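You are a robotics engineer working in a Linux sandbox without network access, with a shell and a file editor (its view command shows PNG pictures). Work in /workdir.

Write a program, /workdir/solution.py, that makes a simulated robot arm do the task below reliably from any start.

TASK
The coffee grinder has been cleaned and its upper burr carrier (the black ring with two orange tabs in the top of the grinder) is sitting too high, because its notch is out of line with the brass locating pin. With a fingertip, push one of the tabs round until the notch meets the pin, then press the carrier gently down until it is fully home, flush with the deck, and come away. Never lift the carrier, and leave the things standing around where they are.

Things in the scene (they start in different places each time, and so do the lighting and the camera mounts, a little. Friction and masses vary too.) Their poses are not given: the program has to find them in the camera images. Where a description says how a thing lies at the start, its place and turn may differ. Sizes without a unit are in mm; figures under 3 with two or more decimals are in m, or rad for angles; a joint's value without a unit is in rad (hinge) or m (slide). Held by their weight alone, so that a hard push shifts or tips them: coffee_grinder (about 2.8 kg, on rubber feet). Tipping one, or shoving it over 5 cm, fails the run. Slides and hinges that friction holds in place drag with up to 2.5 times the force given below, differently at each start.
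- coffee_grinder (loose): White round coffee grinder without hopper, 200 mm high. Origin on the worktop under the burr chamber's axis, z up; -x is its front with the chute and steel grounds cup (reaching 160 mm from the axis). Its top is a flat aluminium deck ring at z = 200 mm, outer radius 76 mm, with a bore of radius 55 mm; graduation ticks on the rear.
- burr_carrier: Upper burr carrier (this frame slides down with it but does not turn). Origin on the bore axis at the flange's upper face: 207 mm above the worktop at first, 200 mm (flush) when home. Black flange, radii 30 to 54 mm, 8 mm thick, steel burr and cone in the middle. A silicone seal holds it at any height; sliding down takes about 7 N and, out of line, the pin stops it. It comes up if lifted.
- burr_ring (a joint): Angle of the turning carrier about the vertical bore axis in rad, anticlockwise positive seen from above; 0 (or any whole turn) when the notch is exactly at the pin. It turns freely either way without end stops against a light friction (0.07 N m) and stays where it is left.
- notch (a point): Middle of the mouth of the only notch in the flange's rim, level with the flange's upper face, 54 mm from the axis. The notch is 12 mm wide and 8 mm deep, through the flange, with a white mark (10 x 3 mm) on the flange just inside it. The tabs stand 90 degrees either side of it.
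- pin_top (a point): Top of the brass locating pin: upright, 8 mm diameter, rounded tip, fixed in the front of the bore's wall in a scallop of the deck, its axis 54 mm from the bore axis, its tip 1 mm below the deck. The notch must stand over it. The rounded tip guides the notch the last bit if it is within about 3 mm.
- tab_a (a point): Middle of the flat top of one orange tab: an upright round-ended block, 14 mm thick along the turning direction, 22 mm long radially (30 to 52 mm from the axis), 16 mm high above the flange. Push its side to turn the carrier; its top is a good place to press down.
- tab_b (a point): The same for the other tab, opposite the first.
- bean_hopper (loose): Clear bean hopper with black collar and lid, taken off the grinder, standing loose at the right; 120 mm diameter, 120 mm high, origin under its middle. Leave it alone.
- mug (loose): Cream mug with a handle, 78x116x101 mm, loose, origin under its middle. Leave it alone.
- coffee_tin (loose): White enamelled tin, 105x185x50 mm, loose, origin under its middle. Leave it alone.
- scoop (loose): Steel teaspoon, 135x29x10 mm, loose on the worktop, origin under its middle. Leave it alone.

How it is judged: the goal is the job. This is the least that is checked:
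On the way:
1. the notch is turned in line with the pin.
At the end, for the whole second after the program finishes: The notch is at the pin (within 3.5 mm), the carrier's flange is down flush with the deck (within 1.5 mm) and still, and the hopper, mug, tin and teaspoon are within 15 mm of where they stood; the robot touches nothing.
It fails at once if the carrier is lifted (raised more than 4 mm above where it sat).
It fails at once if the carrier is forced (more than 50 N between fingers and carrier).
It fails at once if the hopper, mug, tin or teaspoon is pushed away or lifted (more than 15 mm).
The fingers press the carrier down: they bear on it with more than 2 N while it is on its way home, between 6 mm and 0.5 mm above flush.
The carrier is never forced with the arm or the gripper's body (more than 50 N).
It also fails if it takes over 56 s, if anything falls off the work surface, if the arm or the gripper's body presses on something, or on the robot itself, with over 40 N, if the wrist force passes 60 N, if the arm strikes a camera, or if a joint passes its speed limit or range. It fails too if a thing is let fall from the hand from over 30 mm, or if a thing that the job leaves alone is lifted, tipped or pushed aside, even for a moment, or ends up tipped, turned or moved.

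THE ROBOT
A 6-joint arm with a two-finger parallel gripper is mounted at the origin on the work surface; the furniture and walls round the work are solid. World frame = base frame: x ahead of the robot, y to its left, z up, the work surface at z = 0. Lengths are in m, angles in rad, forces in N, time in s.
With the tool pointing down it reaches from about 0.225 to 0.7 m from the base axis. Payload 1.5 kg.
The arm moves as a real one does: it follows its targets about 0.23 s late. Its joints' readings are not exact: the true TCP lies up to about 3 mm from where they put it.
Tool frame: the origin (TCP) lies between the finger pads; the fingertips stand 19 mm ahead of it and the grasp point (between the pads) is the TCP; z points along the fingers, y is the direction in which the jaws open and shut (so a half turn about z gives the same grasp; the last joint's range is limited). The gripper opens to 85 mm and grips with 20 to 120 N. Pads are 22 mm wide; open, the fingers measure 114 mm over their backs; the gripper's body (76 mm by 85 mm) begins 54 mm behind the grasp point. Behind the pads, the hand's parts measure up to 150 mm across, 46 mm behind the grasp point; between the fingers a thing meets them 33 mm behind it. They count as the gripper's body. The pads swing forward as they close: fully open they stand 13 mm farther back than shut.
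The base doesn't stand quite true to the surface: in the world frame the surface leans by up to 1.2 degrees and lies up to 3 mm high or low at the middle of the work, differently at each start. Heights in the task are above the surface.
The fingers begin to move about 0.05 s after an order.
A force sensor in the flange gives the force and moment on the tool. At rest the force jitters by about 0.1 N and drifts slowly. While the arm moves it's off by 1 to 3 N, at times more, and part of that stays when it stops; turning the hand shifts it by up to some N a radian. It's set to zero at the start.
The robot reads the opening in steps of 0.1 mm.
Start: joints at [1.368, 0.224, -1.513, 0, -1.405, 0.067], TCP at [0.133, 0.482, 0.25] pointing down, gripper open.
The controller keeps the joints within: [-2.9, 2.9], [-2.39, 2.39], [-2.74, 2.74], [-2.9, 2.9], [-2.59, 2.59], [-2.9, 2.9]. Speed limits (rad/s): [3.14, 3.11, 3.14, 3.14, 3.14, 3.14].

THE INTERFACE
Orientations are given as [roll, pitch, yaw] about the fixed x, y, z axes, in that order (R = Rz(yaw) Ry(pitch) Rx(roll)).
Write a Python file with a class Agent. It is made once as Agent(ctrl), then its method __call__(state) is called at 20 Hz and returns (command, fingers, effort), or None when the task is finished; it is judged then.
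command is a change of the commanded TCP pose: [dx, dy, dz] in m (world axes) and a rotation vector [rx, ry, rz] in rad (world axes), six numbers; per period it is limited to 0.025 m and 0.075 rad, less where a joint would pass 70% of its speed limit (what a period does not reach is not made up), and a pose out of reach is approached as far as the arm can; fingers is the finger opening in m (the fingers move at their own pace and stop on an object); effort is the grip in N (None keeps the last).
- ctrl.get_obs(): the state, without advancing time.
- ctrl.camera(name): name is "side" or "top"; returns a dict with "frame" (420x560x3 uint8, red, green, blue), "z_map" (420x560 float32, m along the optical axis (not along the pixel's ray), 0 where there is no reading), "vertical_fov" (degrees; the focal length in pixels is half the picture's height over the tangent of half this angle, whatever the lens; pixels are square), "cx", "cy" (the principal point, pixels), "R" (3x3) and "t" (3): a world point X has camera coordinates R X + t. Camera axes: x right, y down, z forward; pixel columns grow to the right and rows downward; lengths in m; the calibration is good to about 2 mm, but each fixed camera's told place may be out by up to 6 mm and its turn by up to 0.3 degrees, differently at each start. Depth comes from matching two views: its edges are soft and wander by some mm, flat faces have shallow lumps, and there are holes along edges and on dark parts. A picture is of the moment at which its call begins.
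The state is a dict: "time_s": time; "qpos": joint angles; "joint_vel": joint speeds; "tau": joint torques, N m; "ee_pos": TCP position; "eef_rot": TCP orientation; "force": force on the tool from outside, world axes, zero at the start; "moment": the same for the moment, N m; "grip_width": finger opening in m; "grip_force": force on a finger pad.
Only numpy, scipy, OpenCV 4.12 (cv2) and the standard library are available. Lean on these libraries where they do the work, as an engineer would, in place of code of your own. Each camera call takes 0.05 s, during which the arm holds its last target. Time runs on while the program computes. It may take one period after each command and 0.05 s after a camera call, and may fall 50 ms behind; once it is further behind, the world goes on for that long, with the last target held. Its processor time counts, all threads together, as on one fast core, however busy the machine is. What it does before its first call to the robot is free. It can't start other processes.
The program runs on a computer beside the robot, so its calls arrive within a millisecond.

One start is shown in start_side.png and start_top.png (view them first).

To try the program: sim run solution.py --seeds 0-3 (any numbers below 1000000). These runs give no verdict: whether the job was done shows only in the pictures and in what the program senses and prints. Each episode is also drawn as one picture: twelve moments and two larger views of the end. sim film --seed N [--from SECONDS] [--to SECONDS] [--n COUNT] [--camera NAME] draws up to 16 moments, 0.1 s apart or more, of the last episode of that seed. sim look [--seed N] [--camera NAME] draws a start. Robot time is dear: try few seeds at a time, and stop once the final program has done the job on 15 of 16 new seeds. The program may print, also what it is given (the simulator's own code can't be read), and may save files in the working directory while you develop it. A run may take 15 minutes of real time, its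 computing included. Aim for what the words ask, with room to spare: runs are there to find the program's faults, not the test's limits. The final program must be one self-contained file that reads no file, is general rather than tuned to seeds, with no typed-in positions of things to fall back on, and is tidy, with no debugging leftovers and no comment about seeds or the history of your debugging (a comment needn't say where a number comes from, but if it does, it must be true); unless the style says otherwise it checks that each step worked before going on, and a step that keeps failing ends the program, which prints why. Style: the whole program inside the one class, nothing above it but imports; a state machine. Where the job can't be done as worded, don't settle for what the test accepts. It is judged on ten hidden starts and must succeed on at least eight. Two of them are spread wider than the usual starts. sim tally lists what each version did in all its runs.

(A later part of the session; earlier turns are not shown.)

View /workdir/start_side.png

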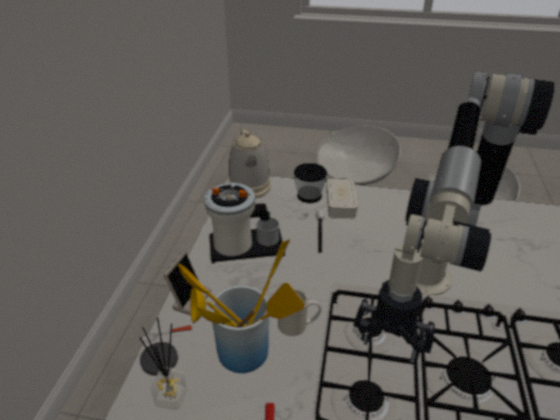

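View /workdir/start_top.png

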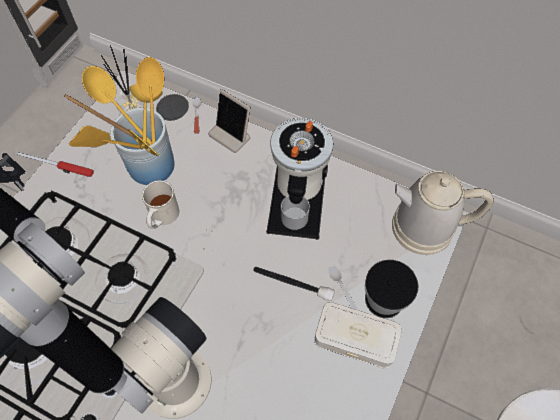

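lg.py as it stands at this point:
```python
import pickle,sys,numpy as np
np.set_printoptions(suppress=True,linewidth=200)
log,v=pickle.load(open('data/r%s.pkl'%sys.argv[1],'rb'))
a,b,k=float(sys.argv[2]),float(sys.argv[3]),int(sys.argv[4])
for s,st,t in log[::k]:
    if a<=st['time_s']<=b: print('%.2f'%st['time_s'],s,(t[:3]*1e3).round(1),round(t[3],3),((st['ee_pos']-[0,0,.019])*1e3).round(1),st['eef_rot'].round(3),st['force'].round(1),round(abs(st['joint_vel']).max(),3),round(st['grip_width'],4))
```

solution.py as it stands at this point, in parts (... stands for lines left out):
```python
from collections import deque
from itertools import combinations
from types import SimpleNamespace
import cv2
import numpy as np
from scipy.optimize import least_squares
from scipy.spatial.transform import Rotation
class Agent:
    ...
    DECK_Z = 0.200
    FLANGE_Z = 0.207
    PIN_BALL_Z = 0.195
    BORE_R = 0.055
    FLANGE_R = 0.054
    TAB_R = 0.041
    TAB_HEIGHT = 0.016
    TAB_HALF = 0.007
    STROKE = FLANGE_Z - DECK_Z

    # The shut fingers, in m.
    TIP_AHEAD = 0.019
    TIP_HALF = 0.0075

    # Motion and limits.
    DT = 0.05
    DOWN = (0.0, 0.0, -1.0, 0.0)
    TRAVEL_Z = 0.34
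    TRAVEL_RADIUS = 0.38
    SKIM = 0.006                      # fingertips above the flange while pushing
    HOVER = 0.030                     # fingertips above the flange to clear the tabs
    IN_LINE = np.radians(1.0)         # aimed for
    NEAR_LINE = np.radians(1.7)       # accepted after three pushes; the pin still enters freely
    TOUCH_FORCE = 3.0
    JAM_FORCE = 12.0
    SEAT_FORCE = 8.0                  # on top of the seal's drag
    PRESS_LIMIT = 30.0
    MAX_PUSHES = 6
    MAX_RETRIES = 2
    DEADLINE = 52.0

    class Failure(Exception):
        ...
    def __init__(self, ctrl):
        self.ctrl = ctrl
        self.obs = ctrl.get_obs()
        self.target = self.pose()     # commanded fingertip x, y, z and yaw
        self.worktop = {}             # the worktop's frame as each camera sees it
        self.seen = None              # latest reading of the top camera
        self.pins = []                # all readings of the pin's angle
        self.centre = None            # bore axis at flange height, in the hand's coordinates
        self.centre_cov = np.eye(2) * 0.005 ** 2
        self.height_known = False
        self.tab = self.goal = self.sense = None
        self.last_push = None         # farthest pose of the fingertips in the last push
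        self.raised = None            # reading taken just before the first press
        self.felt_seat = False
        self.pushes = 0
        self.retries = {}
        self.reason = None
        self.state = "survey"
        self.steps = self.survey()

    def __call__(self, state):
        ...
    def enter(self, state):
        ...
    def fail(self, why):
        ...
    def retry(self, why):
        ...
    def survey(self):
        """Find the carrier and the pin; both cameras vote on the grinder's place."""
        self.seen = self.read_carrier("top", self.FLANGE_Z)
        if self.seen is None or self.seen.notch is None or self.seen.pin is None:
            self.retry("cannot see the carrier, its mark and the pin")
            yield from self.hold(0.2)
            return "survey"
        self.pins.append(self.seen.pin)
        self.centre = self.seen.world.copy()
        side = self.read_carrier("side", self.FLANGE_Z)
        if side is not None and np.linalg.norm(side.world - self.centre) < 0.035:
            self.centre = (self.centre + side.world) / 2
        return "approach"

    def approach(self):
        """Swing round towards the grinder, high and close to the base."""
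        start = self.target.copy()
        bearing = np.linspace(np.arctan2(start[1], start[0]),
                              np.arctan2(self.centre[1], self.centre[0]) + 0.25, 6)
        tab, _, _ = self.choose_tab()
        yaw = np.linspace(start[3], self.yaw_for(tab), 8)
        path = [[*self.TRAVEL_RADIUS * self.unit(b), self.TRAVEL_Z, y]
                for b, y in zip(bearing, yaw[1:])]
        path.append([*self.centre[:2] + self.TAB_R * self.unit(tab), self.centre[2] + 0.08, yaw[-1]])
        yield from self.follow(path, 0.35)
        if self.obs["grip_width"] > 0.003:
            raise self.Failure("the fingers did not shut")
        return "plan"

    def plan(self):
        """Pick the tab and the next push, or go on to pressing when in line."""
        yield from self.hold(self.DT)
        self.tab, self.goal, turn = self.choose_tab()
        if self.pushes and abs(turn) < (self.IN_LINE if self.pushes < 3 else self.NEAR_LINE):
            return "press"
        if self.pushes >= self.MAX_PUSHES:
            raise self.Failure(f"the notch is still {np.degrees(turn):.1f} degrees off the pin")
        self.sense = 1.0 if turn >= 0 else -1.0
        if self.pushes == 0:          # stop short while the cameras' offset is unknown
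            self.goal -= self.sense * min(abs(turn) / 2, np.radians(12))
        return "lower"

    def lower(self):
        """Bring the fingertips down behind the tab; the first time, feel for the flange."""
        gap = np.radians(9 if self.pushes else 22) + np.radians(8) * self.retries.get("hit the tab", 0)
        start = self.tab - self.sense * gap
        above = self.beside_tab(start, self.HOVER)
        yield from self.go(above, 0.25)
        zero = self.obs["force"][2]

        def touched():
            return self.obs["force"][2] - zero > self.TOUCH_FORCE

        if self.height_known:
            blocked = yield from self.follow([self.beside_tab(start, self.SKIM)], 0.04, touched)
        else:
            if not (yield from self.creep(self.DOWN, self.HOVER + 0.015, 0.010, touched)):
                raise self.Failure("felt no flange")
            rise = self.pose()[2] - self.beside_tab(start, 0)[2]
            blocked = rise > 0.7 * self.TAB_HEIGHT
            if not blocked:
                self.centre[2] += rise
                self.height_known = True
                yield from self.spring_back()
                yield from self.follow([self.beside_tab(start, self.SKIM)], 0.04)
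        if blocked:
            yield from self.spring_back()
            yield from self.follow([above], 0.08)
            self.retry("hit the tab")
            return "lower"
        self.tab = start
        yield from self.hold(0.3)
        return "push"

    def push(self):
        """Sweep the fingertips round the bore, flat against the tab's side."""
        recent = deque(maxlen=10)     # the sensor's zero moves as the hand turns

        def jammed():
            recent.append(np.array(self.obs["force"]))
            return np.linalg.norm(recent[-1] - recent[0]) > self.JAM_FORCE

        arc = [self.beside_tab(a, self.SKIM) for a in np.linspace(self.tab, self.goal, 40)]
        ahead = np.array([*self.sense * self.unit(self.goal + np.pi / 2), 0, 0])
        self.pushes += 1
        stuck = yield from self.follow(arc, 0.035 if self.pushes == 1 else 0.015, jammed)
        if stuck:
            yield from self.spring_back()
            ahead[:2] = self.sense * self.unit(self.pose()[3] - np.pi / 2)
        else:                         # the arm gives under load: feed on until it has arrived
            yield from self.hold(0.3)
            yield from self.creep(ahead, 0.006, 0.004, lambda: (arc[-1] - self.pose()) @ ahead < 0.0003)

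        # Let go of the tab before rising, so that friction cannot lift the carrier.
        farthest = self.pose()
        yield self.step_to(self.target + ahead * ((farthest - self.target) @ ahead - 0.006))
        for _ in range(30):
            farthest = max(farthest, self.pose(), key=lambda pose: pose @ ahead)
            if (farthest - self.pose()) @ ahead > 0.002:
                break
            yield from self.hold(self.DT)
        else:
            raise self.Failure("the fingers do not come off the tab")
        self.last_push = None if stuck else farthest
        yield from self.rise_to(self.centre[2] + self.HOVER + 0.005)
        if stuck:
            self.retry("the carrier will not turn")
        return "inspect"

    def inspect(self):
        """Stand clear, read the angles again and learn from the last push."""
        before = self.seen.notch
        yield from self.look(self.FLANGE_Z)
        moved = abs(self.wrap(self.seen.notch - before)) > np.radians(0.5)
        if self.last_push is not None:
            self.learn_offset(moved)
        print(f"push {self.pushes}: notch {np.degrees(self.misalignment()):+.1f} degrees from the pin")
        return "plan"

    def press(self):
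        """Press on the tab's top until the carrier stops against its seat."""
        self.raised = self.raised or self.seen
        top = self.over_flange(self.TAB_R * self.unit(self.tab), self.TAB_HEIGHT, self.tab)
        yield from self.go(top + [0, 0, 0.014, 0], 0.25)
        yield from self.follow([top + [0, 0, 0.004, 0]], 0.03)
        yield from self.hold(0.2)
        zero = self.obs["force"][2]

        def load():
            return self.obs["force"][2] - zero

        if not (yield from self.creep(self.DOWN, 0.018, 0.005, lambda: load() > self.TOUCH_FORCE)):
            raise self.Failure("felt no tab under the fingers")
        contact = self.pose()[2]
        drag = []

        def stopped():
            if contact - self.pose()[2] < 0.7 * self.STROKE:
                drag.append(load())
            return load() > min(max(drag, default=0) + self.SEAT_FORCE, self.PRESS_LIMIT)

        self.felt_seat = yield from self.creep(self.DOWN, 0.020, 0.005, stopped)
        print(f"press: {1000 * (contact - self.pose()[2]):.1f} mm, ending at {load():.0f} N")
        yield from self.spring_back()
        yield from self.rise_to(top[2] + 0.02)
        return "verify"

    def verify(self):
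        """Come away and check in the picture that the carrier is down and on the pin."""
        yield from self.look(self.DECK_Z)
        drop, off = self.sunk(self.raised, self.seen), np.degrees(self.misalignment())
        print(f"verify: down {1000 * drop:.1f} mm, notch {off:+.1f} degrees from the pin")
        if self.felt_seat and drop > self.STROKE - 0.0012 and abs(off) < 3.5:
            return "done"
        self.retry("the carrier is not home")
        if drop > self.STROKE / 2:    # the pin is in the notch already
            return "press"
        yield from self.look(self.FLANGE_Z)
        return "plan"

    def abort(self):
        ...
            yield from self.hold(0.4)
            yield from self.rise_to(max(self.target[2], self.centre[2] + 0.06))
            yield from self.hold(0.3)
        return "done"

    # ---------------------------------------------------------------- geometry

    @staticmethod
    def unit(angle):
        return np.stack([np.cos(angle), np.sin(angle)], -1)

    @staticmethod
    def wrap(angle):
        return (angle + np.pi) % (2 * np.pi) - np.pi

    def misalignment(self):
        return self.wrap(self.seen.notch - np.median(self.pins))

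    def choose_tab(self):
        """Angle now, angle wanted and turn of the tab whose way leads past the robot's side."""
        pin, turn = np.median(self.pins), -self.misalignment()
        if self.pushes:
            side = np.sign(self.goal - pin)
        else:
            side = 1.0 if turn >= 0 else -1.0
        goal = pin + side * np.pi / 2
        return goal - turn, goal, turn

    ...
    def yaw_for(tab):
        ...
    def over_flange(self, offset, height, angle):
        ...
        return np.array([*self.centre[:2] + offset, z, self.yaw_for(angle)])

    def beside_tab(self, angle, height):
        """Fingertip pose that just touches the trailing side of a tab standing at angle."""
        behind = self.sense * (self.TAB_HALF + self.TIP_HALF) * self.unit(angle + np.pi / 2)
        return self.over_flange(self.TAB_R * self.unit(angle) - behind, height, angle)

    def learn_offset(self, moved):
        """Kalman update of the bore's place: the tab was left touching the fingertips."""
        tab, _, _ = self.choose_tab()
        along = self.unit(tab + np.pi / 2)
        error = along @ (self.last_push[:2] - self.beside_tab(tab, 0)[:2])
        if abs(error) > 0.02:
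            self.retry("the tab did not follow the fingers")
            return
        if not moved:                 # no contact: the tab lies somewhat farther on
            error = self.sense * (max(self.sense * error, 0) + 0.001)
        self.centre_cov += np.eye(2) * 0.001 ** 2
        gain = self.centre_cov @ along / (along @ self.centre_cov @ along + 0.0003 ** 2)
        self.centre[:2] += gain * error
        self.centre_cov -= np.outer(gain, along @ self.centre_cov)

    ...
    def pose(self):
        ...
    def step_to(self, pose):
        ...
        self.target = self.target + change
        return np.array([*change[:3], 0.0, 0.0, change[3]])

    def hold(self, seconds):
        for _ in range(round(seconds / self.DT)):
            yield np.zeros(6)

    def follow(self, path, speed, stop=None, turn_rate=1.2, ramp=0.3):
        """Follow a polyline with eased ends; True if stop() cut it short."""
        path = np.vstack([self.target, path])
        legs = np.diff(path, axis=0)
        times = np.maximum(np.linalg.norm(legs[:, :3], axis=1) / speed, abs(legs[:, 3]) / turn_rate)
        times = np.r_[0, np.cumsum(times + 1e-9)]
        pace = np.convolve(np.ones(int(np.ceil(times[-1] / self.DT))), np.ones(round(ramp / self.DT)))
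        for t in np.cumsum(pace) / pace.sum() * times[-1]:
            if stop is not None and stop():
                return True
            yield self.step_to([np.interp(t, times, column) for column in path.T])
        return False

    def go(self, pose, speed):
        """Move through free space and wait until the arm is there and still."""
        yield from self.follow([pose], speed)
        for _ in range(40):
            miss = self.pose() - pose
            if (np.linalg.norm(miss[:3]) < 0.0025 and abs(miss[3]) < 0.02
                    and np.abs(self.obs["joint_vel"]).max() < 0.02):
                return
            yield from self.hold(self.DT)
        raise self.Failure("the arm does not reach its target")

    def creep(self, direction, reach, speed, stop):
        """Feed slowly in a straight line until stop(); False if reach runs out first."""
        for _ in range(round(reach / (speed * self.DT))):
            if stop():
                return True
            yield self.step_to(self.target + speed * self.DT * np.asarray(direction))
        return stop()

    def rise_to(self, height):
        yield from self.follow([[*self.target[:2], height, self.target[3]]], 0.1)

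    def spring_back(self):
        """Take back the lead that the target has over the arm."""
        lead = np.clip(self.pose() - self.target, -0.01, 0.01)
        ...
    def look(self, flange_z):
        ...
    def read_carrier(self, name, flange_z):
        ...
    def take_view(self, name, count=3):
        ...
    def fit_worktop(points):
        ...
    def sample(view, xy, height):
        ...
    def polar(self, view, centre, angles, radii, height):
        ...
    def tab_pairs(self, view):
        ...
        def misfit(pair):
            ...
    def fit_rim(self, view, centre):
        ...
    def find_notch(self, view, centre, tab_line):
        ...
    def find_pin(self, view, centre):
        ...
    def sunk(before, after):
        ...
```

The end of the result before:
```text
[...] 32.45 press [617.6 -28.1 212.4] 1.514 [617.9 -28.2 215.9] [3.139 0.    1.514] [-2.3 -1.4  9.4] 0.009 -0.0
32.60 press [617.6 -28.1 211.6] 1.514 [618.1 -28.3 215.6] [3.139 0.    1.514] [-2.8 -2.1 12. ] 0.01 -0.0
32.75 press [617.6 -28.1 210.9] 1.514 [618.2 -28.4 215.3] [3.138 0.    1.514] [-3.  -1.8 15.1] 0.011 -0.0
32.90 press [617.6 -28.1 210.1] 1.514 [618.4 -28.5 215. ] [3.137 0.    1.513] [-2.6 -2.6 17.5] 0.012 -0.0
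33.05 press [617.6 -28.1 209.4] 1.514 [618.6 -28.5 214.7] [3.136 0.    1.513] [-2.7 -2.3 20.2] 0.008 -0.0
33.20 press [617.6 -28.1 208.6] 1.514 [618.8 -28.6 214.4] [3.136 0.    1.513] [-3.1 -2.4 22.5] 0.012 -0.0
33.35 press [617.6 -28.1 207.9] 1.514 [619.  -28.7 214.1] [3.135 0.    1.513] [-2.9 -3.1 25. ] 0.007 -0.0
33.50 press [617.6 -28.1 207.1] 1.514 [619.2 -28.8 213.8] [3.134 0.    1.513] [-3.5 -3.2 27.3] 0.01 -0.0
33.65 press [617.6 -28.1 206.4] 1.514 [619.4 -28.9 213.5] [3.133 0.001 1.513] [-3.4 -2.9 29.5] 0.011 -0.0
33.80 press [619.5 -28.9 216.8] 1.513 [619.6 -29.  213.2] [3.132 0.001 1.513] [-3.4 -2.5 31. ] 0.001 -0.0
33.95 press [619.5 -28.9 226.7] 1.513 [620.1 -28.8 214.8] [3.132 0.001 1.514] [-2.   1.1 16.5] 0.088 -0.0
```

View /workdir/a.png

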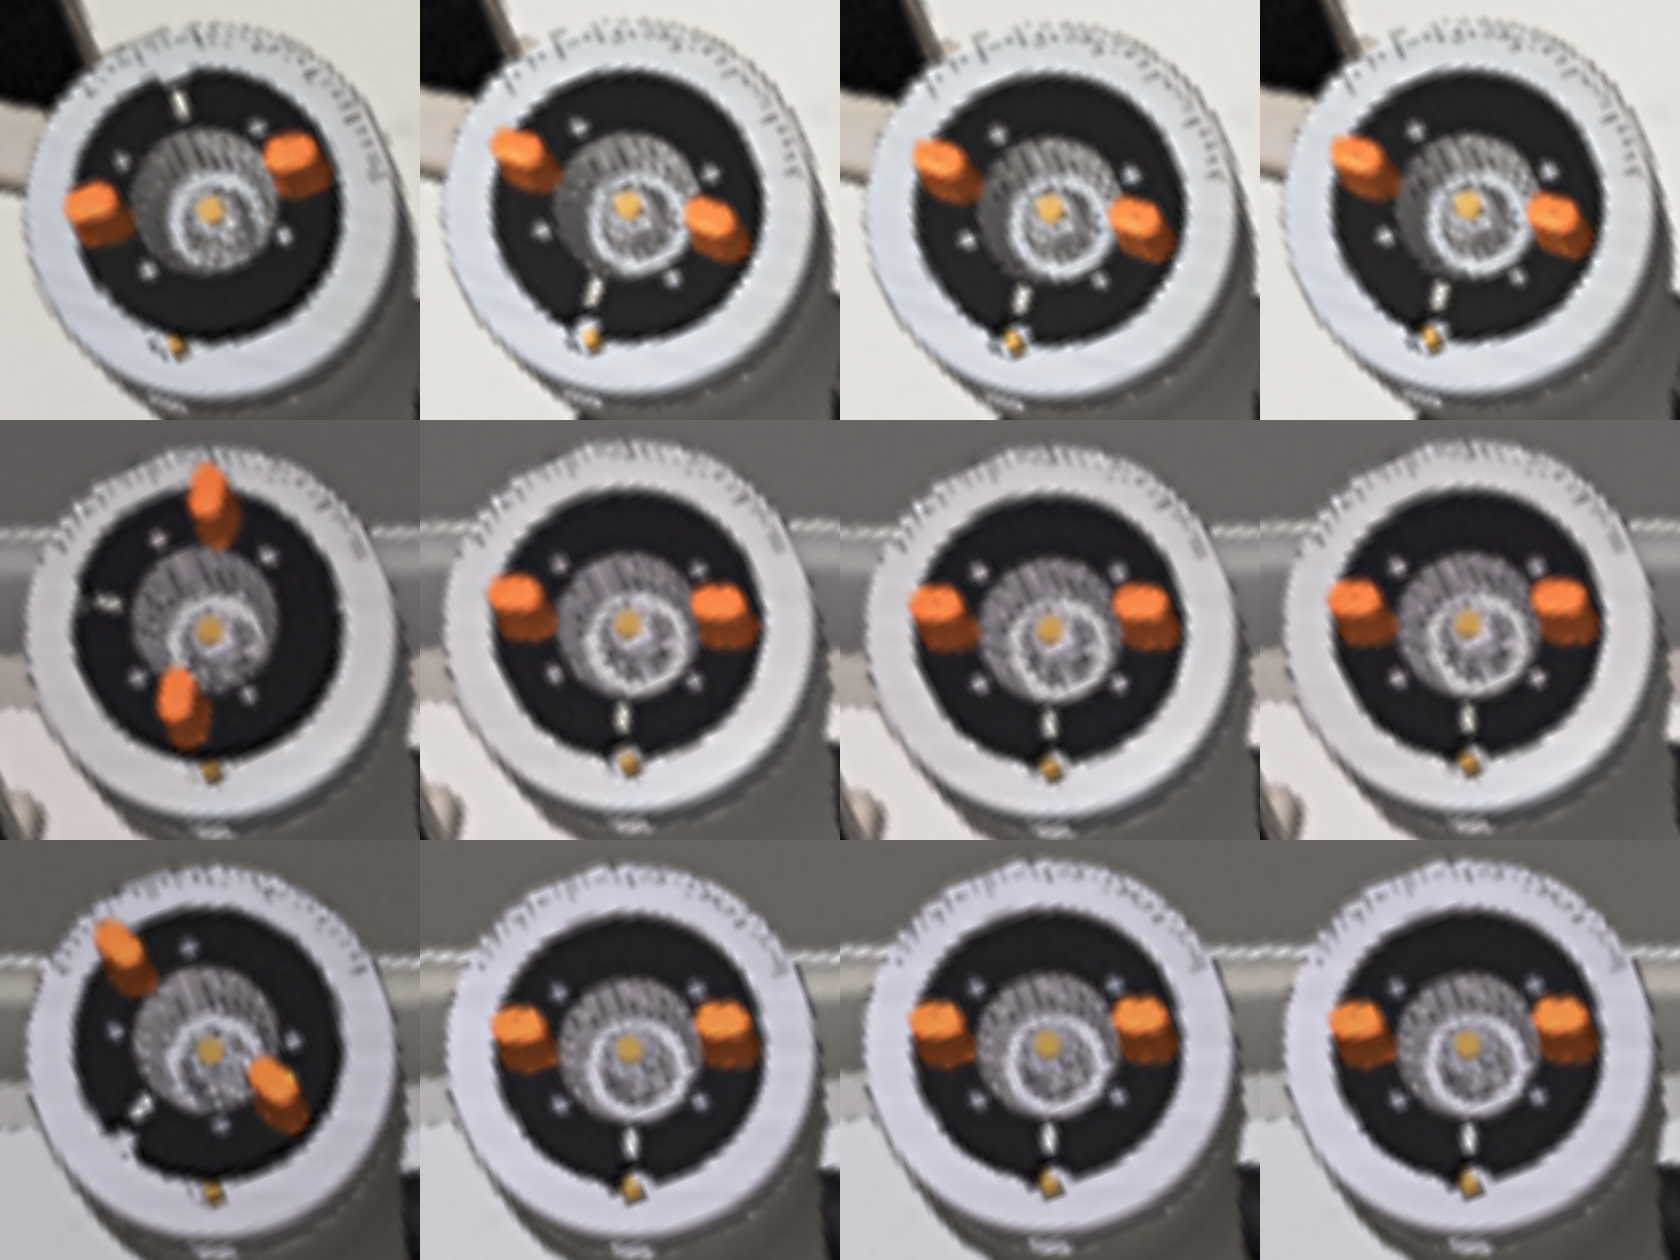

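```bash
cd /workdir; python3 lg.py 23765 7 27 3 | grep push; echo; python3 lg.py 23180 13 24 3 | grep push; sim film --seed 3 --from 9 --to 12 --n 4 --camera side
```

```text
8.60 push [590.2  60.4 213.7] -0.514 [590.7  61.2 211.7] [ 3.14   0.002 -0.533] [-0.3 -2.5 -1.5] 0.014 0.0
8.75 push [587.7  58.  213.6] -0.434 [590.6  61.2 212.1] [ 3.14   0.002 -0.529] [-0.7 -2.2 -1.6] 0.14 0.0
8.90 push [584.3  54.1 213.5] -0.315 [590.7  61.2 214.2] [-3.141 -0.001 -0.485] [-0.4 -3.2 -1.6] 0.444 0.0
9.05 push [581.3  49.8 213.5] -0.195 [588.   60.7 215.9] [-3.141 -0.001 -0.394] [-0.2 -1.5 -1.9] 0.693 0.0
9.20 push [579.   45.2 213.4] -0.076 [583.7  57.4 215.7] [ 3.14   0.003 -0.283] [-0.5 -2.6 -0.6] 0.78 0.0
9.35 push [577.2  40.3 213.4] 0.043 [581.2  53.2 215.7] [ 3.141  0.002 -0.166] [-0.6 -2.4 -1. ] 0.811 0.0
9.50 push [576.   35.3 213.4] 0.163 [578.9  48.9 215.6] [ 3.141  0.003 -0.047] [ 0.4 -0.9  0.7] 0.817 -0.0
9.65 push [575.3  30.1 213.3] 0.282 [576.7  44.2 215.6] [-3.142  0.004  0.073] [-2.7  0.2 -0.5] 0.824 -0.0
9.80 push [575.4  24.9 213.3] 0.401 [575.2  39.1 215.5] [-3.141  0.006  0.192] [-3.9  0.8  0.7] 0.828 -0.0
9.95 push [576.   19.8 213.3] 0.521 [574.4  33.8 215.5] [-3.14   0.007  0.311] [-3.3  0.2  1. ] 0.832 -0.0
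10.10 push [577.2  14.8 213.3] 0.64 [574.5  28.5 215.5] [-3.139  0.007  0.43 ] [-3.4  0.5  0.2] 0.827 -0.0
10.25 push [579.    9.9 213.3] 0.759 [574.7  23.2 215.4] [-3.138  0.006  0.55 ] [-4.3 -1.6  0.1] 0.826 -0.0
10.40 push [581.4   5.3 213.3] 0.879 [574.9  18.1 215.5] [-3.138  0.006  0.669] [-3.2  0.8 -0.5] 0.827 -0.0
10.55 push [584.3   1.  213.4] 0.998 [576.8  13.3 216.2] [-3.139  0.003  0.788] [-3.6 -0.1 -1.2] 0.824 -0.0
10.70 push [587.8  -2.9 213.4] 1.117 [580.1   8.6 216.3] [-3.14   0.001  0.907] [-4.1 -1.9 -0.5] 0.819 -0.0
10.85 push [591.6  -6.4 213.5] 1.237 [583.9   4.4 216.5] [ 3.14  -0.001  1.026] [-2.4 -0.3  0.3] 0.826 -0.0
11.00 push [594.4  -8.4 213.5] 1.316 [588.6   0.9 217.1] [ 3.137 -0.003  1.146] [-2.1 -0.7 -0.1] 0.791 -0.0
11.15 push [595.1  -8.9 213.5] 1.336 [591.3  -2.4 217. ] [ 3.139 -0.001  1.249] [-3.4 -2.6  1.1] 0.586 -0.0
11.30 push [595.1  -8.9 213.5] 1.336 [593.4  -4.4 217.1] [ 3.139 -0.001  1.311] [-4.3 -2.9  0.9] 0.266 -0.0
11.45 push [595.3  -8.9 213.5] 1.336 [594.8  -5.8 216.7] [ 3.139 -0.001  1.332] [-3.5  1.1  5.3] 0.072 -0.0
11.60 push [595.9  -9.1 213.5] 1.336 [595.3  -6.1 216.6] [ 3.138 -0.001  1.338] [-3.4  0.9  5.3] 0.016 -0.0
11.75 push [589.1  -7.5 213.5] 1.336 [595.7  -6.3 216.6] [ 3.138 -0.001  1.339] [-3.9  0.3  5.2] 0.014 -0.0
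11.90 push [589.1  -7.5 213.5] 1.336 [595.3  -6.4 216.4] [ 3.138 -0.001  1.339] [3.8 0.9 7. ] 0.064 0.0
12.05 push [589.1  -7.5 214.4] 1.336 [593.3  -6.4 216.4] [ 3.137 -0.002  1.339] [5.1 4.1 5.1] 0.039 0.0
12.20 push [589.1  -7.5 221.7] 1.336 [592.5  -6.4 216.5] [ 3.137 -0.002  1.339] [4.8 3.9 4.3] 0.011 0.0
12.35 push [589.1  -7.5 234.8] 1.336 [591.9  -6.6 217. ] [ 3.138 -0.001  1.339] [ 1.  -0.1 -0.4] 0.107 0.0
12.50 push [589.1  -7.5 242.2] 1.336 [587.6  -6.7 222.5] [-3.134  0.002  1.338] [ 0.  -0.3 -1.5] 0.158 0.0
16.25 push [591.2  -2.8 213.4] 1.043 [590.9  -2.1 215.2] [ 3.141 -0.     1.027] [-2.3 -0.2  5.7] 0.002 -0.0
16.40 push [592.4  -4.2 213.4] 1.085 [590.9  -2.1 215. ] [ 3.141 -0.     1.03 ] [-3.  -0.5  6.2] 0.096 -0.0
16.55 push [594.   -5.7 213.4] 1.135 [590.8  -2.7 213.9] [-3.141  0.001  1.055] [-1.9  1.1  4.7] 0.236 -0.0
16.70 push [595.6  -7.2 213.5] 1.185 [590.8  -4.  211.7] [-3.138  0.003  1.096] [-2.2  0.5  5.9] 0.312 -0.0
16.85 push [597.2  -8.6 213.5] 1.235 [592.2  -5.7 210.7] [-3.137  0.003  1.143] [-2.5  0.8  1.4] 0.333 -0.0
17.00 push [599.  -10.  213.5] 1.285 [594.4  -7.3 210.7] [-3.139  0.002  1.192] [-2.4  0.1  2.2] 0.336 -0.0
17.15 push [600.8 -11.2 213.5] 1.335 [596.7  -8.8 210.7] [-3.141  0.001  1.242] [-2.3  0.2  1.9] 0.339 -0.0
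17.30 push [602.6 -12.3 213.6] 1.385 [598.4 -10.  210.7] [-3.141  0.001  1.292] [-2.6 -0.3  1.6] 0.339 -0.0
17.45 push [604.5 -13.4 213.6] 1.436 [600.2 -11.2 210.8] [-3.141  0.001  1.342] [-2.3 -0.1  1. ] 0.34 -0.0
17.60 push [606.5 -14.3 213.6] 1.486 [602.1 -12.3 210.8] [-3.141  0.001  1.392] [-2.6  0.4  2. ] 0.338 -0.0
17.75 push [608.1 -15.  213.6] 1.527 [604.  -13.3 210.8] [-3.14   0.001  1.443] [-2.2  0.3  2.1] 0.334 -0.0
17.90 push [608.8 -15.3 213.7] 1.544 [605.9 -14.2 210.8] [-3.14  0.    1.49] [-3.2  0.2  1.5] 0.293 -0.0
18.05 push [608.8 -15.3 213.7] 1.544 [607.3 -14.8 211.6] [-3.139  0.     1.524] [-3.2 -0.1 -2.5] 0.154 -0.0
18.20 push [608.8 -15.3 213.7] 1.544 [608.2 -15.1 212.5] [-3.14   0.     1.538] [-1.9 -0.8 -1.3] 0.048 -0.0
18.35 push [602.6 -15.1 213.7] 1.544 [608.7 -15.2 213.6] [-3.141  0.     1.542] [-1.7 -0.3 -1.3] 0.014 -0.0
18.50 push [602.6 -15.1 213.7] 1.544 [608.  -15.3 213.5] [-3.14   0.     1.543] [ 1.2 -0.9 -0.5] 0.09 -0.0
18.65 push [602.6 -15.1 218.6] 1.544 [603.9 -15.4 213.5] [-3.138  0.001  1.543] [-0.   0.5 -1.2] 0.06 0.0
18.80 push [602.6 -15.1 230.8] 1.544 [603.3 -15.4 215.4] [-3.141  0.     1.543] [-0.1  0.4 -1.2] 0.021 0.0
18.95 push [602.6 -15.1 240.6] 1.544 [601.6 -15.4 219.4] [-3.138  0.001  1.543] [ 0.   0.1 -1.8] 0.181 0.0
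23.00 push [645.2 -20.9 214.4] 1.886 [645.9 -20.6 216. ] [3.141 0.001 1.894] [-1.3 -1.3  7.2] 0.002 0.0
23.15 push [644.  -21.8 214.4] 1.852 [645.9 -20.6 215.8] [3.141 0.001 1.894] [-0.9 -1.1  7.8] 0.008 0.0
23.30 push [642.2 -23.  214.3] 1.802 [645.8 -21.1 214.9] [3.141 0.001 1.877] [ 1.3  0.4 10.2] 0.173 -0.0
23.45 push [640.4 -24.1 214.3] 1.752 [645.5 -21.8 213.5] [3.14  0.001 1.841] [ 3.2  1.6 14.2] 0.27 -0.0
23.60 push [638.5 -25.1 214.3] 1.702 [644.1 -22.7 213.7] [3.139 0.001 1.795] [ 3.8  1.3 13.5] 0.301 -0.0
23.75 push [636.5 -26.1 214.2] 1.651 [641.6 -23.7 213.4] [3.142 0.    1.745] [-0.8  1.7 12.2] 0.313 -0.0
23.90 push [634.5 -26.9 214.2] 1.601 [638.8 -24.5 211.5] [-3.138 -0.     1.696] [0.8 3.2 6.7] 0.313 -0.0
24.05 push [632.8 -27.6 214.1] 1.559 [636.9 -25.3 211.2] [-3.138 -0.     1.646] [2.3 3.2 6.1] 0.313 -0.0
24.20 push [632.1 -27.8 214.1] 1.543 [635.  -25.8 211.2] [-3.138 -0.     1.598] [0.6 3.2 5.8] 0.266 -0.0
24.35 push [632.1 -27.8 214.1] 1.543 [634.  -26.3 211.2] [-3.139 -0.     1.566] [2.7 4.1 5.3] 0.14 -0.0
24.50 push [632.1 -27.8 214.1] 1.543 [633.7 -26.4 211.3] [-3.14  -0.     1.552] [3.6 3.2 5.1] 0.048 -0.0
24.65 push [631.5 -27.8 214.1] 1.543 [633.6 -26.5 211.3] [-3.14  -0.     1.548] [4.1 3.  5.1] 0.011 -0.0
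24.80 push [630.9 -27.7 214.1] 1.543 [633.5 -26.5 211.3] [-3.14  -0.     1.547] [3.9 2.4 4.9] 0.015 -0.0
24.95 push [630.3 -27.7 214.1] 1.543 [633.2 -26.6 211.4] [-3.141 -0.     1.547] [4.9 2.1 5. ] 0.019 -0.0
25.10 push [629.7 -27.7 214.1] 1.543 [632.8 -26.6 211.4] [ 3.142 -0.     1.547] [5.4 1.9 5.2] 0.017 -0.0
25.25 push [629.1 -27.7 214.1] 1.543 [632.4 -26.6 211.5] [ 3.141 -0.     1.547] [6.7 1.7 4.7] 0.019 -0.0
25.40 push [638.3 -28.  214.1] 1.543 [632.3 -26.6 211.6] [ 3.14  -0.     1.547] [7.5 1.4 4.5] 0.003 -0.0
25.55 push [638.3 -28.  214.1] 1.543 [634.2 -27.1 212. ] [-3.14  -0.     1.545] [-1.3  0.8  0.2] 0.166 0.0
25.70 push [638.3 -28.  219. ] 1.543 [637.4 -27.8 212.7] [-3.141 -0.     1.543] [-0.5 -0.9 -0.5] 0.059 0.0
25.85 push [638.3 -28.  231. ] 1.543 [637.9 -27.8 215.3] [-3.141 -0.     1.543] [ 0.4 -1.  -0.6] 0.072 0.0
26.00 push [638.3 -28.  240.6] 1.543 [638.2 -27.8 222.3] [-3.14  -0.     1.543] [-0.8  0.4 -2.4] 0.155 0.0

14.00 push [597.8 -69.8 213.6] 1.261 [597.4 -68.9 214.5] [ 3.141 -0.001  1.244] [1.1 0.9 0.2] 0.004 0.0
14.15 push [599.3 -70.9 213.6] 1.304 [597.4 -68.9 214.1] [-3.141 -0.     1.251] [1.  0.7 0.4] 0.096 0.0
14.30 push [601.1 -72.1 213.5] 1.355 [597.2 -69.7 212.4] [-3.138  0.     1.275] [ 0.1  0.6 -0.4] 0.234 0.0
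14.45 push [603.1 -73.2 213.5] 1.406 [598.9 -70.8 211.7] [-3.139  0.     1.317] [ 1.2 -0.5  0.7] 0.308 0.0
14.60 push [605.  -74.2 213.5] 1.457 [601.6 -72.  211.9] [ 3.141 -0.001  1.366] [-1.3 -0.4  0.7] 0.331 -0.0
14.75 push [607.  -75.1 213.4] 1.508 [603.1 -73.2 211.8] [-3.141 -0.     1.416] [-1.9 -0.8  0.9] 0.336 -0.0
14.90 push [608.8 -75.8 213.4] 1.55 [605.1 -74.4 211.8] [-3.141 -0.     1.466] [-1.7 -0.8  0.4] 0.338 -0.0
15.05 push [609.5 -76.1 213.4] 1.567 [607.  -75.4 211.8] [-3.141 -0.     1.514] [-1.9 -2.6  1.2] 0.284 -0.0
15.20 push [609.5 -76.1 213.4] 1.567 [608.3 -75.9 212.2] [-3.14  -0.     1.548] [-1.5 -2.5 -1.3] 0.148 -0.0
15.35 push [609.5 -76.1 213.4] 1.567 [609.1 -75.9 212.7] [-3.141 -0.     1.562] [-1.3 -1.4 -0.9] 0.048 -0.0
15.50 push [603.3 -76.1 213.4] 1.567 [609.5 -75.9 213.5] [ 3.142 -0.     1.566] [-1.6 -0.2 -0.7] 0.014 -0.0
15.65 push [603.3 -76.1 214.2] 1.567 [606.9 -75.7 213. ] [-3.138 -0.001  1.567] [ 1.7 -0.2  0.4] 0.119 0.0
15.80 push [603.3 -76.1 221.3] 1.567 [604.2 -75.5 213.7] [-3.139 -0.001  1.567] [ 1.1 -0.1  0.6] 0.038 0.0
15.95 push [603.3 -76.1 234.1] 1.567 [604.1 -75.5 215.8] [ 3.141 -0.     1.568] [ 1.5 -0.6 -0.5] 0.02 0.0
16.10 push [603.3 -76.1 241.2] 1.567 [602.4 -75.4 222.8] [-3.138 -0.001  1.568] [ 1.  -0.5 -0.8] 0.173 0.0
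20.00 push [644.4 -75.2 212.7] 1.738 [645.  -75.1 214.2] [3.141 0.001 1.746] [ 0.5 -0.6  7. ] 0.005 0.0
20.15 push [643.2 -75.8 212.7] 1.706 [645.  -75.1 213.9] [3.141 0.001 1.746] [ 0.7 -0.6  7.1] 0.011 0.0
20.30 push [641.3 -76.8 212.7] 1.657 [644.8 -75.3 212.8] [3.141 0.001 1.73 ] [ 3.  -1.4  7.6] 0.17 -0.0
20.45 push [639.3 -77.6 212.8] 1.608 [643.9 -75.9 210.3] [-3.14   0.     1.694] [5.  0.5 7.6] 0.266 -0.0
20.60 push [638.  -78.1 212.8] 1.575 [642.  -76.6 209.6] [-3.138 -0.     1.649] [ 5.3 -0.   6.6] 0.291 -0.0
20.75 push [637.6 -78.2 212.8] 1.567 [640.8 -77.2 209.8] [-3.14   0.     1.608] [5.7 0.2 5.3] 0.22 -0.0
20.90 push [637.6 -78.2 212.8] 1.567 [639.9 -77.6 209.8] [-3.141  0.     1.582] [6.5 0.6 5.5] 0.096 -0.0
21.05 push [637.4 -78.2 212.8] 1.567 [639.7 -77.7 209.8] [-3.141  0.     1.574] [6.5 0.9 5.2] 0.025 -0.0
21.20 push [636.8 -78.2 212.8] 1.567 [639.7 -77.7 209.8] [-3.142  0.     1.571] [6.5 1.  5.5] 0.007 -0.0
21.35 push [636.2 -78.2 212.8] 1.567 [639.6 -77.7 209.9] [3.141 0.    1.571] [7.6 0.8 5.3] 0.017 -0.0
21.50 push [635.6 -78.2 212.8] 1.567 [639.4 -77.7 209.9] [3.14  0.001 1.57 ] [9.1 1.1 4.9] 0.019 -0.0
21.65 push [635.  -78.2 212.8] 1.567 [639.2 -77.7 210. ] [3.138 0.001 1.57 ] [10.7  1.3  4.8] 0.017 -0.0
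21.80 push [634.4 -78.2 212.8] 1.567 [639.1 -77.7 210.1] [3.137 0.001 1.57 ] [12.6  1.2  4.7] 0.02 -0.0
21.95 push [633.8 -78.2 212.8] 1.567 [638.9 -77.7 210.1] [3.135 0.001 1.57 ] [14.   0.9  4.2] 0.02 -0.0
22.10 push [633.2 -78.2 212.8] 1.567 [638.1 -77.8 210.1] [3.136 0.001 1.57 ] [13.3  0.4  4.3] 0.02 -0.0
22.25 push [643.8 -78.3 212.8] 1.567 [637.4 -77.9 210.1] [3.137 0.001 1.57 ] [13.   0.6  4.1] 0.003 -0.0
22.40 push [643.8 -78.3 212.8] 1.567 [639.3 -78.  210.4] [-3.14   0.     1.569] [1.7 0.2 0.9] 0.196 0.0
22.55 push [643.8 -78.3 217.7] 1.567 [642.8 -78.3 211.2] [-3.141  0.     1.568] [ 1.3 -0.4 -0.1] 0.064 0.0
22.70 push [643.8 -78.3 229.8] 1.567 [643.4 -78.3 214. ] [-3.141  0.     1.567] [ 1.6 -0.6 -0.3] 0.076 0.0
22.85 push [643.8 -78.3 239.6] 1.567 [643.7 -78.4 221.4] [-3.141  0.     1.567] [ 0.7 -1.1 -1. ] 0.16 0.0
picture: /workdir/pics/part_0_3.png
```

```bash
cd /workdir; python3 - <<'E'
s=open('solution.py').read()
def rep(a,b):
    global s
    assert s.count(a)==1,a
    s=s.replace(a,b)
def between(a,b,new):
    global s
    i=s.index(a); j=s.index(b,i); s=s[:i]+new+s[j:]
rep('''    # The shut fingers, in m.
    TIP_AHEAD = 0.019
    TIP_HALF = 0.0075
''','''    # The shut fingers, in m. They push with the pads' flat side edges, because
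    # their bevelled backs would bear down on the tab.
    TIP_AHEAD = 0.019
    TIP_HALF = 0.011
''')
rep('''    IN_LINE =''','''    LONGEST_PUSH = np.radians(120)    # keeps the last joint within its range
    IN_LINE =''')
rep('''        self.seen = None              # latest reading of the top camera
''','''        self.first = None             # first reading of the top camera
        self.seen = None              # its latest reading
''')
rep('''        self.tab = self.goal = self.sense = None
''','''        self.side = None              # +1 or -1: on which side of the pin the pushed tab ends
        self.tab = None               # that tab's angle
        self.start = self.end = None  # tab angles at which the planned push begins and ends
        self.sense = None             # +1 if it turns anticlockwise, else -1
        self.twist = None             # hand's yaw less the tab angle during it
''')
rep('''        self.raised = None            # reading taken just before the first press
''','')
rep('''        self.pins.append(self.seen.pin)
        self.centre''','''        self.first = self.seen
        self.pins.append(self.seen.pin)
        self.side = 1.0 if self.misalignment() < 0 else -1.0     # this tab passes nearest the robot
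        self.centre''')
rep('''        side = self.read_carrier("side", self.FLANGE_Z)
        if side is not None and np.linalg.norm(side.world - self.centre) < 0.035:
            self.centre = (self.centre + side.world) / 2
''','''        other = self.read_carrier("side", self.FLANGE_Z)
        if other is not None and np.linalg.norm(other.world - self.centre) < 0.035:
            self.centre = (self.centre + other.world) / 2
''')
between('        tab, _, _ = self.choose_tab()\n        yaw','        yield from self.follow(path','''        path = [[*self.TRAVEL_RADIUS * self.unit(b), self.TRAVEL_Z, yaw]
                for b, yaw in zip(bearing, np.linspace(start[3], 0, 6))]
        path.append([*self.centre + [-self.TAB_R, 0, 0.08], 0])
''')
between('    def plan(self)','        above = self','''    def plan(self):
        """Lay out the next push, or go on to pressing when the notch is in line."""
        yield from self.hold(self.DT)
        turn = -self.misalignment()
        self.tab = self.tab_angle()
        in_line = abs(turn) < (self.IN_LINE if self.pushes < 3 else self.NEAR_LINE)
        on_pin = self.sunk() > self.STROKE / 2 and abs(turn) < self.HOME_ANGLE
        if self.pushes and (in_line or on_pin):
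            return "press"
        if self.pushes >= self.MAX_PUSHES:
            raise self.Failure(f"the notch is still {np.degrees(turn):.1f} degrees off the pin")

        # Stop short as long as the cameras' offset along the push is in doubt.
        self.sense = 1.0 if turn >= 0 else -1.0
        doubt = self.doubt(self.tab + turn)
        short = min(1.5 * doubt, abs(turn) / 2) if doubt > np.radians(3.5) else 0.0
        self.end = self.tab + self.sense * min(abs(turn) - short, self.LONGEST_PUSH)
        gap = np.radians(8 + 8 * self.retries.get("hit the tab", 0)) + 1.8 * self.doubt(self.tab)
        self.start = self.tab - self.sense * gap
        middle = (self.start + self.end) / 2
        self.twist = self.wrap(2 * middle + np.pi) / 2 - middle
        return "lower"

    def lower(self):
        """Bring the fingertips down behind the tab; the first time, feel for the flange."""
        start = self.start
''')
rep('''            blocked = yield from self.follow([self.beside_tab(start, self.SKIM)], 0.04, touched)
''','''            yield from self.follow([self.beside_tab(start, self.SKIM)], 0.04, touched)
            yield from self.creep(np.zeros(4), 0.4, touched)
            blocked = touched()
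''')
rep('''                yield from self.follow([self.beside_tab(start, self.SKIM)], 0.04)
''','''                yield from self.follow([self.beside_tab(start, self.SKIM)], 0.04)
                yield from self.hold(0.4)
''')
rep('''            return "lower"
        self.tab = start
        yield from self.hold(0.3)
''','''            return "plan"
''')
rep('self.creep(self.DOWN, self.HOVER + 0.015, 0.010, touched)','self.creep(0.010 * self.DOWN, 4.5, touched)')
rep('self.creep(self.DOWN, 0.018, 0.005, lambda','self.creep(0.005 * self.DOWN, 3.6, lambda')
rep('self.creep(self.DOWN, 0.020, 0.005, stopped)','self.creep(0.005 * self.DOWN, 4.0, stopped)')
rep('DOWN = (0.0, 0.0, -1.0, 0.0)','DOWN = np.array([0.0, 0.0, -1.0, 0.0])')
between('        arc = [self','        # Let go','''        arc = [self.beside_tab(a, self.SKIM) for a in np.linspace(self.start, self.end, 40)]
        ahead = np.array([*self.sense * self.unit(self.end + np.pi / 2), 0, 0])
        speed = 0.035 if abs(self.end - self.tab) > np.radians(25) else 0.015

        def arrived():
            return (arc[-1] - self.pose()) @ ahead < 0.0003

        def sweep():
            if (yield from self.follow(arc, speed, jammed)):
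                return True
            yield from self.hold(0.3)
            # The arm gives under load, so feed on until the fingertips are there.
            yield from self.creep(0.004 * ahead, 1.0, lambda: arrived() or jammed())
            return False

        self.pushes += 1
        stuck = yield from self.skimming(sweep())
        if stuck:
            yield from self.spring_back()
            ahead[:2] = self.sense * self.unit(self.pose()[3] - self.twist + np.pi / 2)

''')
rep('''        self.raised = self.raised or self.seen
        top = self.over_flange(self.TAB_R * self.unit(self.tab), self.TAB_HEIGHT, self.tab)
''','''        top = self.over_flange(self.TAB_R * self.unit(self.tab), self.TAB_HEIGHT, self.tab - np.pi)
''')
rep('''        print(f"press: {1000 * (contact - self.pose()[2]):.1f} mm, ending at {load():.0f} N")
''','''        depth = top[2] - self.pose()[2]
        self.felt_seat = resisted and depth > 0.8 * self.STROKE
        print(f"press: {1000 * depth:.1f} mm, ending at {load():.0f} N")
''')
rep('self.felt_seat = yield','resisted = yield')
rep('self.sunk(self.raised, self.seen), np.degrees(self.misalignment())','self.sunk(), self.misalignment()')
rep('notch {off:+.1f}','notch {np.degrees(off):+.1f}')
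rep('drop > self.STROKE - 0.0012 and abs(off) < 3.5','drop > self.STROKE - 0.0015 and abs(off) < self.HOME_ANGLE')
rep('    TOUCH_FORCE = 3.0\n','    HOME_ANGLE = np.radians(3.5)\n    TOUCH_FORCE = 3.0\n')
between('    def choose_tab','    def learn_offset','''    def tab_angle(self):
        return np.median(self.pins) + self.side * np.pi / 2 + self.misalignment()

    def doubt(self, angle):
        """Standard error, as a turn of the carrier, of a push that ends at angle."""
        along = self.unit(angle + np.pi / 2)
        return np.sqrt(along @ self.centre_cov @ along) / self.TAB_R

    def over_flange(self, offset, height, yaw):
        """Fingertip pose at an offset from the bore axis, allowing for the worktop's lean."""
        normal = self.worktop["top"][1][:, 2]
        return np.array([*self.centre[:2] + offset, self.centre[2] + height - normal[:2] @ offset, yaw])

    def beside_tab(self, angle, height):
        """Fingertip pose that just touches the trailing side of a tab standing at angle."""
        behind = self.sense * (self.TAB_HALF + self.TIP_HALF) * self.unit(angle + np.pi / 2)
        return self.over_flange(self.TAB_R * self.unit(angle) - behind, height, angle + self.twist)

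''')
rep('tab, _, _ = self.choose_tab()','tab = self.tab_angle()')
between('    def creep(','    def rise_to','''    def creep(self, velocity, seconds, stop):
        """Feed in a straight line until stop(); False if the time runs out first."""
        for _ in range(round(seconds / self.DT)):
            if stop():
                return True
            yield self.step_to(self.target + velocity * self.DT)
        return stop()

    def skimming(self, steps):
        """Run steps while trimming the height, so as neither to load the carrier nor to lift it."""
        zero, trim = self.obs["force"][2], 0.0
        while True:
            try:
                command = next(steps)
            except StopIteration as finished:
                self.target[2] += trim
                return finished.value
            rate = 0.0007 * (self.obs["force"][2] - zero) - 1.5 * (self.pose()[2] - self.target[2])
            change = np.clip(trim + rate * self.DT, -0.004, 0.006) - trim
            trim += change
            command[2] += change
            yield command

''')
rep('''            miss = self.pose() - pose
''','''            miss = self.pose() - pose
''')
s=s[:s.index('    @staticmethod\n    def sunk(')]+'''    def sunk(self):
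        """How far the tabs have gone down: where the line of sight now meets their upright."""
        eye = self.seen.eye
        ray = self.seen.tabs - eye
        reach = (self.first.tabs - eye)[:2] @ ray[:2] / (ray[:2] @ ray[:2])
        return self.first.tabs[2] - (eye[2] + reach * ray[2])
'''
rep('turn_rate=1.2','turn_rate=1.4')
open('solution.py','w').write(s)
w=open('wrap.txt').read()
w=w.replace("s.choose_tab()[0]","s.tab_angle()").replace("np.degrees(d[3])),m)","np.degrees(d[3])),m,'sunk %.1f'%(1e3*s.sunk()))")
w=w.replace("print('tag',s.tag);","F=np.array([l[1]['force'][2] for l in s.log if l[0]=='push'] or [0]); print('tag',s.tag,'push fz %.1f %.1f'%(F.min(),F.max()),'q6 %.2f'%max(abs(l[1]['qpos'][5]) for l in s.log));")
open('wrap.txt','w').write(w)
E
cat solution.py wrap.txt > dev.py; sim run dev.py --seeds 2-4
```

```text
seed 2: ran (37.25 s)
  peaks (forces smoothed over 0.04 s; joint_speed as a share of its limit): {'wrist_N': 18.11, 'joint_speed': 0.49}
  printed:
      t=0.1 approach [499.3  70.1 209.1] [163.2]
         sense 1 innov 3.4 radial 0.1 z 6.1 yaw 4.3 True sunk 0.8
    push 1: notch -33.5 degrees from the pin
         sense 1 innov -3.2 radial -1.7 z 8.3 yaw -4.8 True sunk 0.5
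    push 2: notch -1.2 degrees from the pin
         sense 1 innov -0.5 radial -0.5 z 6.7 yaw -0.6 True sunk 0.5
    push 3: notch +0.5 degrees from the pin
      t=28.3 press [496.6  64.4 207.6] [163.2 163.3 163.4 163.4]
    press: 7.3 mm, ending at 16 N
    verify: down 7.4 mm, notch +1.2 degrees from the pin
      t=35.8 done [496.6  64.4 207.6] [163.2 163.3 163.4 163.4 162.6]
    tag 22572 push fz -3.8 4.0 q6 2.15
seed 3: ran (30.6 s)
  peaks (forces smoothed over 0.04 s; joint_speed as a share of its limit): {'wrist_N': 17.66, 'joint_speed': 0.47}
  printed:
      t=0.1 approach [618.8  27.6 212.8] [178.6]
         sense 1 innov 3.7 radial 0.6 z 3.9 yaw 4.6 True sunk 0.2
    push 1: notch -15.1 degrees from the pin
         sense 1 innov 0.1 radial 0.1 z 7.5 yaw 0.1 True sunk 0.5
    push 2: notch -0.1 degrees from the pin
      t=21.4 press [622.4  26.7 208. ] [178.6 178.6 178.4]
    press: 7.8 mm, ending at 16 N
    verify: down 7.3 mm, notch +0.5 degrees from the pin
      t=29.1 done [622.4  26.7 208. ] [178.6 178.6 178.4 178.1]
    tag 23765 push fz -3.6 2.0 q6 2.24
seed 4: ran (27.65 s)
  peaks (forces smoothed over 0.04 s; joint_speed as a share of its limit): {'wrist_N': 18.0, 'joint_speed': 0.47}
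  printed:
      t=0.1 approach [625.9 -35.4 202. ] [179.8]
         sense 1 innov 2.5 radial 0.7 z 4.0 yaw 3.3 True sunk 0.1
    push 1: notch -13.8 degrees from the pin
         sense 1 innov 0.2 radial 0.0 z 7.1 yaw 0.4 True sunk -0.4
    push 2: notch -0.4 degrees from the pin
      t=18.6 press [628.6 -35.5 207. ] [179.8 179.7 179.7]
    press: 7.5 mm, ending at 16 N
    verify: down 6.7 mm, notch +0.2 degrees from the pin
      t=26.2 done [628.6 -35.5 207. ] [179.8 179.7 179.7 179.4]
    tag 23180 push fz -2.8 3.6 q6 1.63
seed 2 drawn, picture: /workdir/pics/film_15_2.png
seed 3 drawn, picture: /workdir/pics/film_15_3.png
seed 4 drawn, picture: /workdir/pics/film_15_4.png
3 run
```

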